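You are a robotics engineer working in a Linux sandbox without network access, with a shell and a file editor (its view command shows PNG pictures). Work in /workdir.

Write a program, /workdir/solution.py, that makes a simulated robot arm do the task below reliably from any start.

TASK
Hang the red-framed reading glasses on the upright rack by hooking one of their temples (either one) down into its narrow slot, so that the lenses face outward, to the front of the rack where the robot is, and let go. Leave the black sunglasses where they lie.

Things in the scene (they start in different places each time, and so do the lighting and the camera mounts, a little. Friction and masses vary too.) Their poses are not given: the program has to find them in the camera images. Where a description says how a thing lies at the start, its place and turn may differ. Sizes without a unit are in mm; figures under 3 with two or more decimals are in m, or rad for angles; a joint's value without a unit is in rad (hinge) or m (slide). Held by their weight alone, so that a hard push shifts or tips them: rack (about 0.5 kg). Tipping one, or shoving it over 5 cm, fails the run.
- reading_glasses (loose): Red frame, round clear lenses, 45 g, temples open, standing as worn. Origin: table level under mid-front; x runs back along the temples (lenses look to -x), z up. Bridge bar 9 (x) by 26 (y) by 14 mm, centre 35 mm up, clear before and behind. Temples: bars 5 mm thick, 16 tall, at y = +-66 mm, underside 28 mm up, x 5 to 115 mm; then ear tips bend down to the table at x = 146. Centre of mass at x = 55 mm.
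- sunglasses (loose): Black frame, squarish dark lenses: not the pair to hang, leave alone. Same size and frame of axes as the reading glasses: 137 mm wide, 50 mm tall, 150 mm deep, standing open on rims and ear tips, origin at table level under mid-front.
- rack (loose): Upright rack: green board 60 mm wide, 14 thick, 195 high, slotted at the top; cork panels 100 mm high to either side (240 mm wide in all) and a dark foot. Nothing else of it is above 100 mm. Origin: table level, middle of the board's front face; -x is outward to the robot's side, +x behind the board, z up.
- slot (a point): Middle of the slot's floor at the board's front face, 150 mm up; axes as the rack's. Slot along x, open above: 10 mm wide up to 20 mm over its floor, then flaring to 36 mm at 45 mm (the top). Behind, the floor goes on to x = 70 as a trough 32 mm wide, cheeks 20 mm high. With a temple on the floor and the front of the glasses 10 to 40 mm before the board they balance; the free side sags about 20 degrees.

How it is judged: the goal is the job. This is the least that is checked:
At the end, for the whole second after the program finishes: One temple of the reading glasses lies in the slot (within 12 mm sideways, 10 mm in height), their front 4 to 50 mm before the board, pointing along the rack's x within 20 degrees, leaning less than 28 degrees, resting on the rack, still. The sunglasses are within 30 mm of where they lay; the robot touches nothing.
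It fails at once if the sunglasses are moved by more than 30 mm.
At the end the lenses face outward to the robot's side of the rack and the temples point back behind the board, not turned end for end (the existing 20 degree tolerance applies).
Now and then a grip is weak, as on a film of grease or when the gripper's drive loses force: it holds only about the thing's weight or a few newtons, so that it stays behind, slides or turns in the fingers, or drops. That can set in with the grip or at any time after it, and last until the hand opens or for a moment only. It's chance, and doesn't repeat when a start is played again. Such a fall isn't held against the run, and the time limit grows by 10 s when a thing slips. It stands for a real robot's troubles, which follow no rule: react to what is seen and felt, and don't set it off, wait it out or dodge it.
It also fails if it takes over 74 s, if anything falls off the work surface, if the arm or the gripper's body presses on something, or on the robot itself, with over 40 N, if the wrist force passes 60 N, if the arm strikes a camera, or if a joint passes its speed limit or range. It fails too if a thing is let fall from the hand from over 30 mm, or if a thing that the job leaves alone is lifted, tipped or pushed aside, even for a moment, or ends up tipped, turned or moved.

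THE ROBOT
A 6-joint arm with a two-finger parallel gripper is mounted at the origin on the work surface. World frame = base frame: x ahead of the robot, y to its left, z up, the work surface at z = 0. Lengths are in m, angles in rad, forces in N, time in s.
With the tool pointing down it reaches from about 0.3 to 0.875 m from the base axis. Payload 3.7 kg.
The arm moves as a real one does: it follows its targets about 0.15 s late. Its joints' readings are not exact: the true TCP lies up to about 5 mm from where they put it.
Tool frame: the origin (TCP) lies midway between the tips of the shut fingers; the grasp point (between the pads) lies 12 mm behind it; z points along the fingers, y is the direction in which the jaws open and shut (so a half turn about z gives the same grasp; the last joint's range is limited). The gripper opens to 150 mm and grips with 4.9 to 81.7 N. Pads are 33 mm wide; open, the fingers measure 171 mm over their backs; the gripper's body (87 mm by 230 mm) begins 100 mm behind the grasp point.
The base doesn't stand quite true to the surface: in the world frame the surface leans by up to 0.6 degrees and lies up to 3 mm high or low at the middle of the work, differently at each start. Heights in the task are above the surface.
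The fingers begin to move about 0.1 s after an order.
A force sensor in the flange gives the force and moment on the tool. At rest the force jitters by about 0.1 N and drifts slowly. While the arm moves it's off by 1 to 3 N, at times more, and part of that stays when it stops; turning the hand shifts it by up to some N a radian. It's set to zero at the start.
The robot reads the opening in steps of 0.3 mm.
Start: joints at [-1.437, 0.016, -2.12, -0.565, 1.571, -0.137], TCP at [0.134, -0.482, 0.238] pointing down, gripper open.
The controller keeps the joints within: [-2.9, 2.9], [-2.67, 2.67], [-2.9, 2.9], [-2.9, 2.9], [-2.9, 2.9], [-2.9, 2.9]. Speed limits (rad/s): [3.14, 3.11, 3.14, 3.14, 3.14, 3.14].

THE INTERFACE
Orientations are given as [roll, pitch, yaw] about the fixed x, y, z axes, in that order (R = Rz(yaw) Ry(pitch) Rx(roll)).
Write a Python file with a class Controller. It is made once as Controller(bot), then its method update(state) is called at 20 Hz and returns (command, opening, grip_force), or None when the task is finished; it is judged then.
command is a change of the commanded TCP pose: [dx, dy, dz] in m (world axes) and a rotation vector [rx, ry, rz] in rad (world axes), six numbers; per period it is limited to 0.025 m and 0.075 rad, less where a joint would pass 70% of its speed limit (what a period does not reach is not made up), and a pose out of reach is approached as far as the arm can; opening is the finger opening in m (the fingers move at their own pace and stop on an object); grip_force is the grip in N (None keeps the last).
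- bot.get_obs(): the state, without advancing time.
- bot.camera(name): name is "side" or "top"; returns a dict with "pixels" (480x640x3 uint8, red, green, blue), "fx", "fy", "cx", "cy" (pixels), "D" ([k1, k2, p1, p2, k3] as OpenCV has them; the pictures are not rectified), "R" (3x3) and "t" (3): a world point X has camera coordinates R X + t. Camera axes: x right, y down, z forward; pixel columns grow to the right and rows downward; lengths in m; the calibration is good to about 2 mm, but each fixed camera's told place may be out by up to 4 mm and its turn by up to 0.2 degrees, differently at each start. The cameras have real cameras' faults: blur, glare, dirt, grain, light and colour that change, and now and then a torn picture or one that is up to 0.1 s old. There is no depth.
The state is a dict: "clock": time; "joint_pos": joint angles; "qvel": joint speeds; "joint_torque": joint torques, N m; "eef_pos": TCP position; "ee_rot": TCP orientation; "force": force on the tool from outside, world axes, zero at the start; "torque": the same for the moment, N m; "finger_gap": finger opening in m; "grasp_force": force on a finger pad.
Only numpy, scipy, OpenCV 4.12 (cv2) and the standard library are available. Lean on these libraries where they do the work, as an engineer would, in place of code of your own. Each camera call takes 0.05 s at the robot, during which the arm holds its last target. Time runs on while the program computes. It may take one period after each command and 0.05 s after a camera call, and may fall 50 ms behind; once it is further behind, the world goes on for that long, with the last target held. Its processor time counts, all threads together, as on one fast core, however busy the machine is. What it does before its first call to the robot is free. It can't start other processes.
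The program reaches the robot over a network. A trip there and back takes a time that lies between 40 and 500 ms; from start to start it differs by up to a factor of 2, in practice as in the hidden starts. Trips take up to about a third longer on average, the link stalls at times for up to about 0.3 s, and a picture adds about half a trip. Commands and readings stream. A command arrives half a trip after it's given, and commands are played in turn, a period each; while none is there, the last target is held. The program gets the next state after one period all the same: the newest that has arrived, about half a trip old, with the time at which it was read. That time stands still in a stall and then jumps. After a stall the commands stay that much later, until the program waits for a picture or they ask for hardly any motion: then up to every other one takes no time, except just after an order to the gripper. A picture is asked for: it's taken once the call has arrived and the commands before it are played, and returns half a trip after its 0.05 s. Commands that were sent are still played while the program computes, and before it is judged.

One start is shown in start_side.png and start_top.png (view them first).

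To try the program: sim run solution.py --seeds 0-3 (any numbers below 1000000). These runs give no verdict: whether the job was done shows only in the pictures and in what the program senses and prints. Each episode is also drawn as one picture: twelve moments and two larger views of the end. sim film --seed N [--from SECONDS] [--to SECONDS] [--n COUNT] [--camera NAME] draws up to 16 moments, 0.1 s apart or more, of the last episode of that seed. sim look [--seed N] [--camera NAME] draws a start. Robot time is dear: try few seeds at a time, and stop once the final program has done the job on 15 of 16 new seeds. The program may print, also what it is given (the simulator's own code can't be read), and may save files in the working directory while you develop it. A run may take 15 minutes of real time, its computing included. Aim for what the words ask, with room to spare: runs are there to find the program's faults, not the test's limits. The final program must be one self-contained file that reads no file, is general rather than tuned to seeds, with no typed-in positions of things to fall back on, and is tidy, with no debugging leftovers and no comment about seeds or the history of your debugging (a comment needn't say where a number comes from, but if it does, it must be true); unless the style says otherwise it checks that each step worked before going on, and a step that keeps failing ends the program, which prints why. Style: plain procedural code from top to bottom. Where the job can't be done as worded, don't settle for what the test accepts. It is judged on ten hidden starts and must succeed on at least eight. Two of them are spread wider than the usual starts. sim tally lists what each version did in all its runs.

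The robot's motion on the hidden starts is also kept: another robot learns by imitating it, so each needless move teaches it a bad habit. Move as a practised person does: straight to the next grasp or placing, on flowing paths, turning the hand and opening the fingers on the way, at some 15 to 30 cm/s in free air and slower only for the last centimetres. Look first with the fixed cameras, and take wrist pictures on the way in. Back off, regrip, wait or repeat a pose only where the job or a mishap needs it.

View /workdir/start_side.png

View /workdir/start_top.png

```bash
cd /workdir; ls -la; sim --help; sim run --help; sim look --help; sim film --help; nproc; python3 -c "import cv2,scipy,numpy;print(cv2.__version__,scipy.__version__,numpy.__version__)"; pip list 2>/dev/null
```

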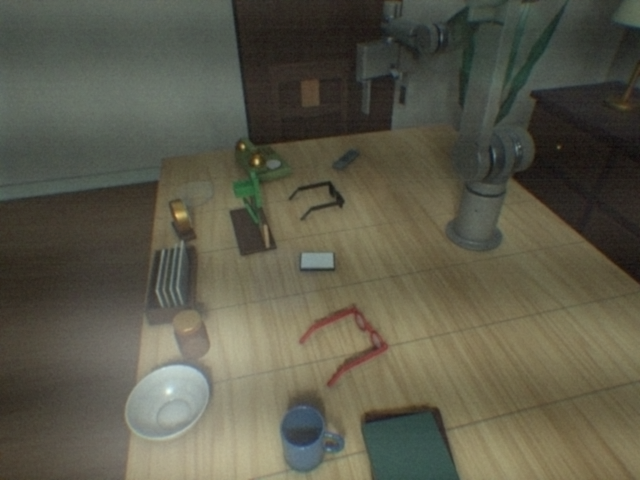

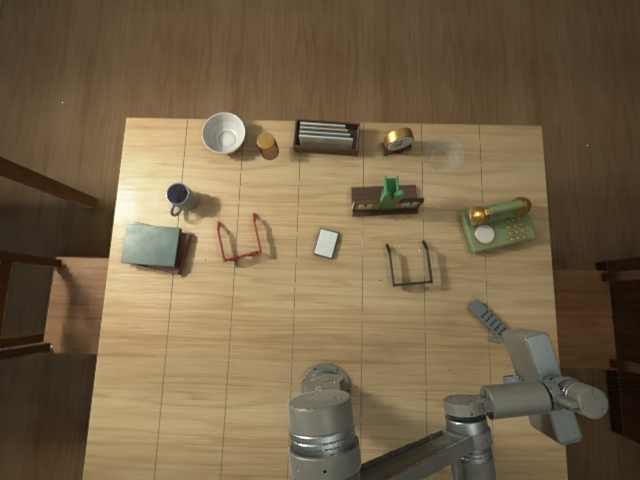

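```text
total 684
drwxr-xr-x  3 agent agent   4096 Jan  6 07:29 .
drwxr-xr-x 23 root  root    4096 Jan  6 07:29 ..
drwxr-xr-x  2 agent agent   4096 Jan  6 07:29 pics
-rw-r--r--  1 agent agent 360321 Jan  1  1970 start_side.png
-rw-r--r--  1 agent agent 324339 Jan  1  1970 start_top.png
usage: sim [-h] {run,look,film,tally} ...

positional arguments:
  {run,look,film,tally}

options:
  -h, --help            show this help message and exit
usage: sim run [-h] [--seeds SEEDS] [--film] program

positional arguments:
  program

options:
  -h, --help     show this help message and exit
  --seeds SEEDS
  --film
usage: sim look [-h] [--seed SEED] [--camera CAMERA]

options:
  -h, --help       show this help message and exit
  --seed SEED
  --camera CAMERA
usage: sim film [-h] [--seed SEED] [--from START] [--to STOP] [--n N]
                [--camera CAMERA]

options:
  -h, --help       show this help message and exit
  --seed SEED
  --from START
  --to STOP
  --n N
  --camera CAMERA
4
4.12.0 1.16.1 2.3.5
```

```bash
cd /workdir; sim tally; for s in 1 2 3; do sim look --seed $s; done; ls pics; sim look --seed 1 --camera wrist; sim look --seed 1 --camera top
```

```text
no runs yet
picture: /workdir/pics/look_1.png
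picture: /workdir/pics/look_2.png
picture: /workdir/pics/look_3.png
look_1.png
look_2.png
look_3.png
picture: /workdir/pics/look_5.png
refused: cameras: side, top
```

View /workdir/pics/look_1.png

View /workdir/pics/look_2.png

View /workdir/pics/look_3.png

View /workdir/pics/look_5.png

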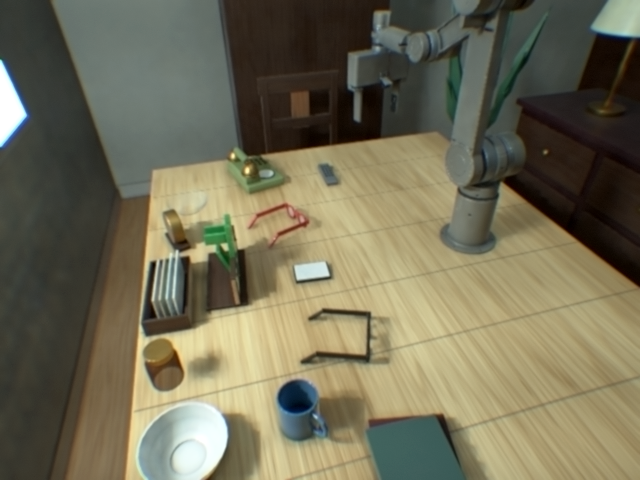

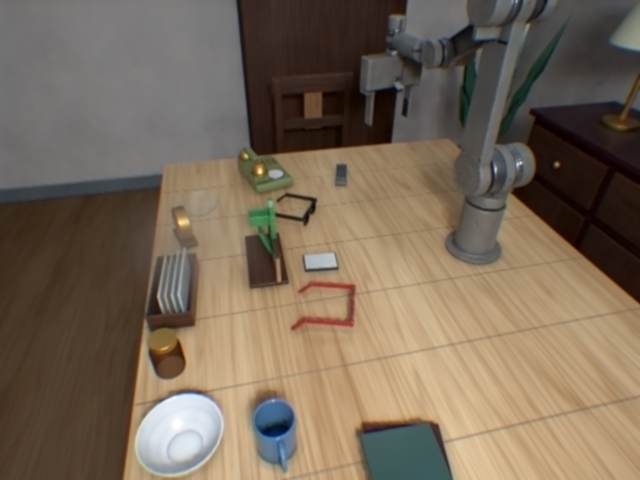

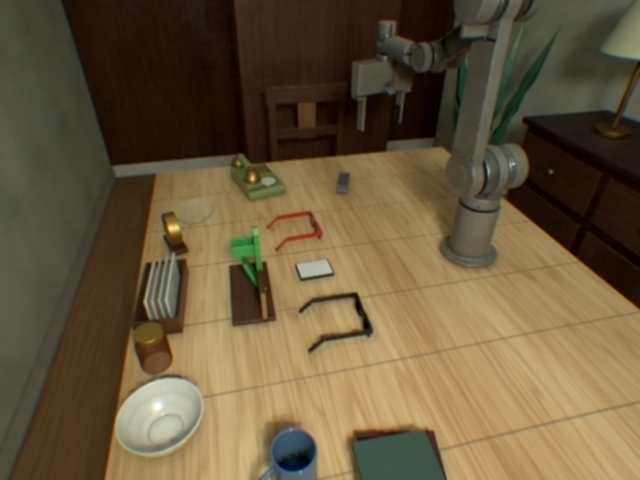

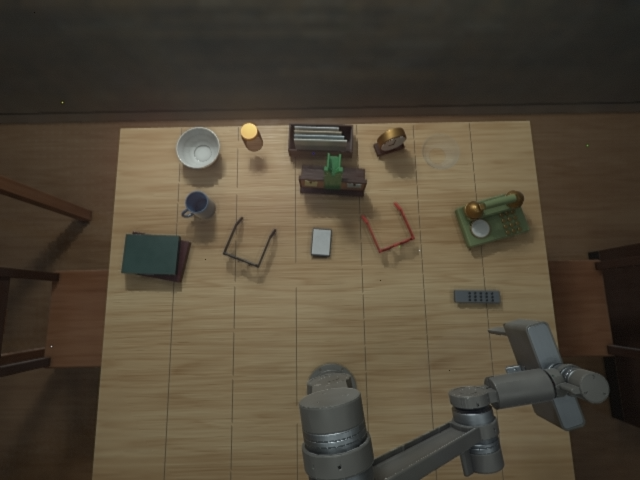

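```bash
cd /workdir; mkdir -p data; cat > cap.py <<'E'
import numpy as np, pickle, os, time
class Controller:
    def __init__(s,bot):
        s.bot=bot
    def update(s,st):
        out={'st':st,'side':[],'top':[]}
        print(st)
        for i in range(3):
            for n in('side','top'):
                out[n].append(s.bot.camera(n)); print(n,s.bot.get_obs()['clock'])
        for n in('side','top'):
            print({k:v for k,v in out[n][0].items() if k!='pixels'})
        k=len([f for f in os.listdir('data') if f.startswith('cap')])
        pickle.dump(out,open('data/cap_%d.pkl'%int(abs(out['top'][0]['t'][0])*1e7),'wb'))
        return None
E
sim run cap.py --seeds 0-7; ls -ltr data
```

```text
seed 0: ran (4.03 s)
  peaks (forces smoothed over 0.04 s; joint_speed as a share of its limit): {'wrist_N': 0.03, 'joint_speed': 0.0}
  printed:
    {'clock': 0.0, 'joint_pos': array([-1.43680558,  0.01619977, -2.12045975, -0.56427288,  1.57080208,
           -0.13681558]), 'qvel': array([ 0.00035038, -0.00270687, -0.00197385, -0.00085973, -0.00059083,
           -0.00012232]), 'joint_torque': array([-2.99934619e-02, -2.09263410e+01,  1.68482628e+01, -4.78458718e+00,
           -6.92630803e-03,  1.83163499e-03]), 'eef_pos': array([ 0.13369652, -0.4812222 ,  0.23786492]), 'ee_rot': array([-3.14137006e+00,  1.57466564e-03, -1.29998983e+00]), 'force': array([0., 0., 0.]), 'torque': array([-2.95309417e-05, -4.15509784e-04,  2.51346190e-04]), 'grasp_force': 0.0, 'finger_gap': 0.149996}
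    side 0.2667
    top 0.775
    side 1.2083
    top 1.6833
    side 2.1417
    top 2.5583
    {'fx': 425.72, 'fy': 425.72, 'cx': 319.5, 'cy': 239.5, 'D': array([-0.05,  0.06,  0.  ,  0.  ,  0.  ]), 'R': array([[-0.97066383,  0.23980105,  0.01752643],
           [ 0.12779354,  0.57627737, -0.80720085],
           [-0.2036677 , -0.7812809 , -0.59001663]]), 't': array([0.47085782, 0.02362779, 1.31590444])}
    {'fx': 348.24, 'fy': 348.24, 'cx': 324.18, 'cy': 243.70000000000002, 'D': array([0., 0., 0., 0., 0.]), 'R': array([[-0.00589457, -0.99997632, -0.00355284],
           [-0.98804558,  0.0063715 , -0.15403032],
           [ 0.15404931,  0.00260243, -0.98805973]]), 't': array([0.01130222, 0.4980482 , 1.1779662 ])}
seed 1: ran (4.51 s)
  peaks (forces smoothed over 0.04 s; joint_speed as a share of its limit): {'wrist_N': 0.05, 'joint_speed': 0.0}
  printed:
    {'clock': 0.0, 'joint_pos': array([-1.43680186,  0.01619153, -2.12046836, -0.5642805 ,  1.57080001,
           -0.13679602]), 'qvel': array([-0.00010209, -0.00229472, -0.00017342,  0.00041227,  0.00096847,
            0.00092359]), 'joint_torque': array([ 1.48781886e-01, -2.10226028e+01,  1.68070135e+01, -4.77627314e+00,
            1.08461737e-02,  4.63679046e-03]), 'eef_pos': array([ 0.13369754, -0.48122031,  0.23786641]), 'ee_rot': array([-3.14137312e+00,  1.56777465e-03, -1.30000567e+00]), 'force': array([0., 0., 0.]), 'torque': array([0.00481599, 0.00321048, 0.00181472]), 'grasp_force': 0.0, 'finger_gap': 0.149996}
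    side 0.3583
    top 0.925
    side 1.4667
    top 2.0333
    side 2.5167
    top 3.0583
    {'fx': 425.72, 'fy': 425.72, 'cx': 319.5, 'cy': 239.5, 'D': array([-0.05,  0.06,  0.  ,  0.  ,  0.  ]), 'R': array([[-0.96343114,  0.26774117, -0.01072883],
           [ 0.1665137 ,  0.56684692, -0.80681953],
           [-0.2099372 , -0.77910156, -0.59070054]]), 't': array([ 0.46327624, -0.00487239,  1.337667  ])}
    {'fx': 348.24, 'fy': 348.24, 'cx': 324.18, 'cy': 243.70000000000002, 'D': array([0., 0., 0., 0., 0.]), 'R': array([[-0.0200187 , -0.99979766, -0.00197452],
           [-0.98778834,  0.02008337, -0.15450194],
           [ 0.15451033, -0.00114252, -0.98799051]]), 't': array([0.03108881, 0.49669553, 1.19962318])}
seed 2: ran (5.45 s)
  peaks (forces smoothed over 0.04 s; joint_speed as a share of its limit): {'wrist_N': 0.02, 'joint_speed': 0.0}
  printed:
    {'clock': 0.0, 'joint_pos': array([-1.43678712,  0.01640412, -2.12046752, -0.56427262,  1.57079689,
           -0.13679001]), 'qvel': array([-0.00023084, -0.00019923,  0.00035007,  0.0007674 ,  0.00057746,
           -0.00059591]), 'joint_torque': array([-7.32876549e-02, -1.71308033e+01,  1.68567664e+01, -4.78487564e+00,
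           -9.51089912e-03, -3.81725800e-03]), 'eef_pos': array([ 0.13370249, -0.48120892,  0.23775997]), 'ee_rot': array([-3.14134627e+00,  1.78577483e-03, -1.29999689e+00]), 'force': array([0., 0., 0.]), 'torque': array([-7.39309822e-05,  6.99658807e-04,  5.27608125e-04]), 'grasp_force': 0.0, 'finger_gap': 0.149996}
    side 0.4833
    top 1.1833
    side 1.8667
    top 2.475
    side 3.2333
    top 3.9083
    {'fx': 425.72, 'fy': 425.72, 'cx': 319.5, 'cy': 239.5, 'D': array([-0.05,  0.06,  0.  ,  0.  ,  0.  ]), 'R': array([[-0.97439803,  0.22479123,  0.00416875],
           [ 0.13292013,  0.59092253, -0.79570271],
           [-0.1813304 , -0.77477704, -0.60567303]]), 't': array([0.48770138, 0.01623223, 1.33808   ])}
    {'fx': 348.24, 'fy': 348.24, 'cx': 324.18, 'cy': 243.70000000000002, 'D': array([0., 0., 0., 0., 0.]), 'R': array([[ 0.01473454, -0.99967419,  0.02084258],
           [-0.98715226, -0.01786046, -0.15878107],
           [ 0.15910159, -0.01823524, -0.98709379]]), 't': array([1.36915824e-04, 5.00093962e-01, 1.19900775e+00])}
seed 3: ran (4.33 s)
  peaks (forces smoothed over 0.04 s; joint_speed as a share of its limit): {'wrist_N': 0.05, 'joint_speed': 0.0}
  printed:
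    {'clock': 0.0, 'joint_pos': array([-1.43679189,  0.01619262, -2.12047084, -0.56427457,  1.57081915,
           -0.13679967]), 'qvel': array([-2.32041699e-04, -2.20178842e-03, -3.89150339e-04, -9.16328554e-04,
           -8.04884479e-05, -7.80000061e-05]), 'joint_torque': array([-1.80423835e-01, -2.10145946e+01,  1.68107294e+01, -4.77275310e+00,
           -1.76347794e-02, -1.02459796e-03]), 'eef_pos': array([ 0.13370721, -0.4812155 ,  0.23786341]), 'ee_rot': array([-3.14135286e+00,  1.57456081e-03, -1.29999205e+00]), 'force': array([0., 0., 0.]), 'torque': array([-0.00379137,  0.00059383,  0.00289025]), 'grasp_force': 0.0, 'finger_gap': 0.149996}
    side 0.375
    top 0.8667
    side 1.3833
    top 1.9
    side 2.3833
    top 2.8833
    {'fx': 425.72, 'fy': 425.72, 'cx': 319.5, 'cy': 239.5, 'D': array([-0.05,  0.06,  0.  ,  0.  ,  0.  ]), 'R': array([[-0.97177936,  0.23588275, -0.00205035],
           [ 0.136144  ,  0.55373949, -0.82148487],
           [-0.19263875, -0.79858118, -0.57022663]]), 't': array([0.45742725, 0.03527698, 1.31865751])}
    {'fx': 348.24, 'fy': 348.24, 'cx': 324.18, 'cy': 243.70000000000002, 'D': array([0., 0., 0., 0., 0.]), 'R': array([[ 0.02326461, -0.99966934, -0.01095344],
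           [-0.99016429, -0.02152866, -0.13824324],
           [ 0.13796171,  0.01406188, -0.99033773]]), 't': array([0.0258304 , 0.47758701, 1.20639908])}
seed 4: ran (4.46 s)
  peaks (forces smoothed over 0.04 s; joint_speed as a share of its limit): {'wrist_N': 0.04, 'joint_speed': 0.0}
  printed:
    {'clock': 0.0, 'joint_pos': array([-1.43679955,  0.01618578, -2.12046517, -0.56426877,  1.57080253,
           -0.13680045]), 'qvel': array([ 8.58089211e-05, -2.09569619e-03, -3.02743468e-04, -6.81276754e-04,
           -5.38434825e-04,  1.20953002e-04]), 'joint_torque': array([ 1.16733555e-01, -2.10580605e+01,  1.67894782e+01, -4.77318153e+00,
           -1.82440830e-03, -2.81435773e-03]), 'eef_pos': array([ 0.13369913, -0.48121833,  0.23786832]), 'ee_rot': array([-3.14137024e+00,  1.57018512e-03, -1.29999893e+00]), 'force': array([0., 0., 0.]), 'torque': array([ 0.00067256, -0.00125791,  0.00588639]), 'grasp_force': 0.0, 'finger_gap': 0.149996}
    side 0.3583
    top 0.8667
    side 1.4083
    top 1.9083
    side 2.5
    top 2.9583
    {'fx': 425.72, 'fy': 425.72, 'cx': 319.5, 'cy': 239.5, 'D': array([-0.05,  0.06,  0.  ,  0.  ,  0.  ]), 'R': array([[-0.95766399,  0.2876935 ,  0.01058926],
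           [ 0.16216276,  0.5694634 , -0.80586269],
           [-0.23787166, -0.77002849, -0.59200776]]), 't': array([0.44430972, 0.02111813, 1.34448542])}
    {'fx': 348.24, 'fy': 348.24, 'cx': 324.18, 'cy': 243.70000000000002, 'D': array([0., 0., 0., 0., 0.]), 'R': array([[ 0.01311962, -0.99984458, -0.01177667],
           [-0.98721604, -0.0110811 , -0.15900221],
           [ 0.158847  ,  0.01371217, -0.98720799]]), 't': array([0.02216997, 0.50155899, 1.20438748])}
seed 5: ran (5.52 s)
  peaks (forces smoothed over 0.04 s; joint_speed as a share of its limit): {'wrist_N': 0.02, 'joint_speed': 0.0}
  printed:
    {'clock': 0.0, 'joint_pos': array([-1.43679449,  0.01639542, -2.12047202, -0.56428464,  1.5708074 ,
           -0.13681   ]), 'qvel': array([ 2.68589489e-04,  5.72449421e-04, -7.31573015e-05, -4.95808531e-04,
            2.75858687e-04,  3.17183890e-05]), 'joint_torque': array([-5.23351439e-02, -1.71001706e+01,  1.68668378e+01, -4.78318174e+00,
           -1.28307803e-02,  2.16307643e-03]), 'eef_pos': array([ 0.13370205, -0.48121111,  0.23776462]), 'ee_rot': array([-3.14133804e+00,  1.76827344e-03, -1.29998427e+00]), 'force': array([0., 0., 0.]), 'torque': array([-0.00566501, -0.00199245, -0.0004833 ]), 'grasp_force': 0.0, 'finger_gap': 0.149996}
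    side 0.55
    top 1.3
    side 1.925
    top 2.5917
    side 3.2667
    top 3.9917
    {'fx': 425.72, 'fy': 425.72, 'cx': 319.5, 'cy': 239.5, 'D': array([-0.05,  0.06,  0.  ,  0.  ,  0.  ]), 'R': array([[-0.96620348,  0.25708925, -0.01886687],
           [ 0.16600311,  0.56454405, -0.80853756],
           [-0.19721514, -0.78434376, -0.58814204]]), 't': array([0.46294989, 0.01969591, 1.32672073])}
    {'fx': 348.24, 'fy': 348.24, 'cx': 324.18, 'cy': 243.70000000000002, 'D': array([0., 0., 0., 0., 0.]), 'R': array([[-0.01474762, -0.99985767,  0.00819426],
           [-0.98868779,  0.01335854, -0.14939211],
           [ 0.14926138, -0.01030474, -0.98874408]]), 't': array([0.01776289, 0.4877625 , 1.19194163])}
seed 6: ran (5.77 s)
  peaks (forces smoothed over 0.04 s; joint_speed as a share of its limit): {'wrist_N': 0.03, 'joint_speed': 0.0}
  printed:
    {'clock': 0.0, 'joint_pos': array([-1.43680933,  0.01639779, -2.119624  , -0.56427427,  1.57078991,
           -0.1367917 ]), 'qvel': array([-1.90020377e-04,  3.83788095e-04, -2.59125819e-04, -7.79179188e-05,
           -2.39917327e-04,  1.47814551e-04]), 'joint_torque': array([ 1.09628543e-01, -1.72362086e+01,  1.82743027e+01, -4.77631244e+00,
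            8.52949167e-03,  2.15168502e-03]), 'eef_pos': array([ 0.13374094, -0.48159086,  0.2381752 ]), 'ee_rot': array([-3.14146930e+00,  9.43184447e-04, -1.30001757e+00]), 'force': array([0., 0., 0.]), 'torque': array([ 0.00070069, -0.00379112,  0.00261411]), 'grasp_force': 0.0, 'finger_gap': 0.149996}
    side 0.4333
    top 1.375
    side 2.0667
    top 2.7833
    side 3.5
    top 4.2333
    {'fx': 425.72, 'fy': 425.72, 'cx': 319.5, 'cy': 239.5, 'D': array([-0.05,  0.06,  0.  ,  0.  ,  0.  ]), 'R': array([[-0.96644504,  0.25538153,  0.02764535],
           [ 0.12503668,  0.56170983, -0.81783121],
           [-0.22438765, -0.78693223, -0.57479374]]), 't': array([0.45146795, 0.0505447 , 1.33038746])}
    {'fx': 348.24, 'fy': 348.24, 'cx': 324.18, 'cy': 243.70000000000002, 'D': array([0., 0., 0., 0., 0.]), 'R': array([[ 1.18835235e-02, -9.99929320e-01,  3.69731936e-04],
           [-9.91400436e-01, -1.18303527e-02, -1.30327350e-01],
           [ 1.30322513e-01,  1.18219572e-03, -9.91470950e-01]]), 't': array([1.08083343e-03, 5.02230948e-01, 1.20117881e+00])}
seed 7: ran (5.32 s)
  peaks (forces smoothed over 0.04 s; joint_speed as a share of its limit): {'wrist_N': 0.05, 'joint_speed': 0.0}
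  printed:
    {'clock': 0.0, 'joint_pos': array([-1.43680125,  0.01620856, -2.12047245, -0.56428772,  1.5708083 ,
           -0.13680741]), 'qvel': array([-8.59386299e-06, -2.50973297e-03, -1.21749880e-04,  7.35160397e-04,
            9.11836608e-04,  4.18901682e-05]), 'joint_torque': array([-1.29889477e-01, -2.08942254e+01,  1.68607940e+01, -4.77535328e+00,
           -1.76015977e-02, -7.17926539e-03]), 'eef_pos': array([ 0.13370004, -0.48121946,  0.23785752]), 'ee_rot': array([-3.14136300e+00,  1.58040388e-03, -1.29999367e+00]), 'force': array([0., 0., 0.]), 'torque': array([ 0.00446754, -0.0015572 , -0.0041249 ]), 'grasp_force': 0.0, 'finger_gap': 0.149996}
    side 0.5667
    top 1.2333
    side 1.85
    top 2.45
    side 3.1667
    top 3.8333
    {'fx': 425.72, 'fy': 425.72, 'cx': 319.5, 'cy': 239.5, 'D': array([-0.05,  0.06,  0.  ,  0.  ,  0.  ]), 'R': array([[-0.9616172 ,  0.27320569, -0.02551495],
           [ 0.18819488,  0.58900281, -0.78591245],
           [-0.19968738, -0.76054871, -0.61781115]]), 't': array([ 0.44968153, -0.02298068,  1.31924361])}
    {'fx': 348.24, 'fy': 348.24, 'cx': 324.18, 'cy': 243.70000000000002, 'D': array([0., 0., 0., 0., 0.]), 'R': array([[ 0.02871807, -0.99938412, -0.02016583],
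           [-0.98512799, -0.02487787, -0.17001159],
           [ 0.1694052 ,  0.02474833, -0.98523571]]), 't': array([0.02016703, 0.49432771, 1.17752013])}
8 run
total 43232
-rw-r--r-- 1 agent agent 5532387 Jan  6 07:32 cap_258304.pkl
-rw-r--r-- 1 agent agent 5532387 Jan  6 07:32 cap_310888.pkl
-rw-r--r-- 1 agent agent 5532387 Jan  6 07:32 cap_1369.pkl
-rw-r--r-- 1 agent agent 5532387 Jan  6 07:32 cap_113022.pkl
-rw-r--r-- 1 agent agent 5532387 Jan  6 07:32 cap_221699.pkl
-rw-r--r-- 1 agent agent 5532387 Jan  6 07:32 cap_177628.pkl
-rw-r--r-- 1 agent agent 5532387 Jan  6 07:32 cap_10808.pkl
-rw-r--r-- 1 agent agent 5532387 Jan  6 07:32 cap_201670.pkl
```

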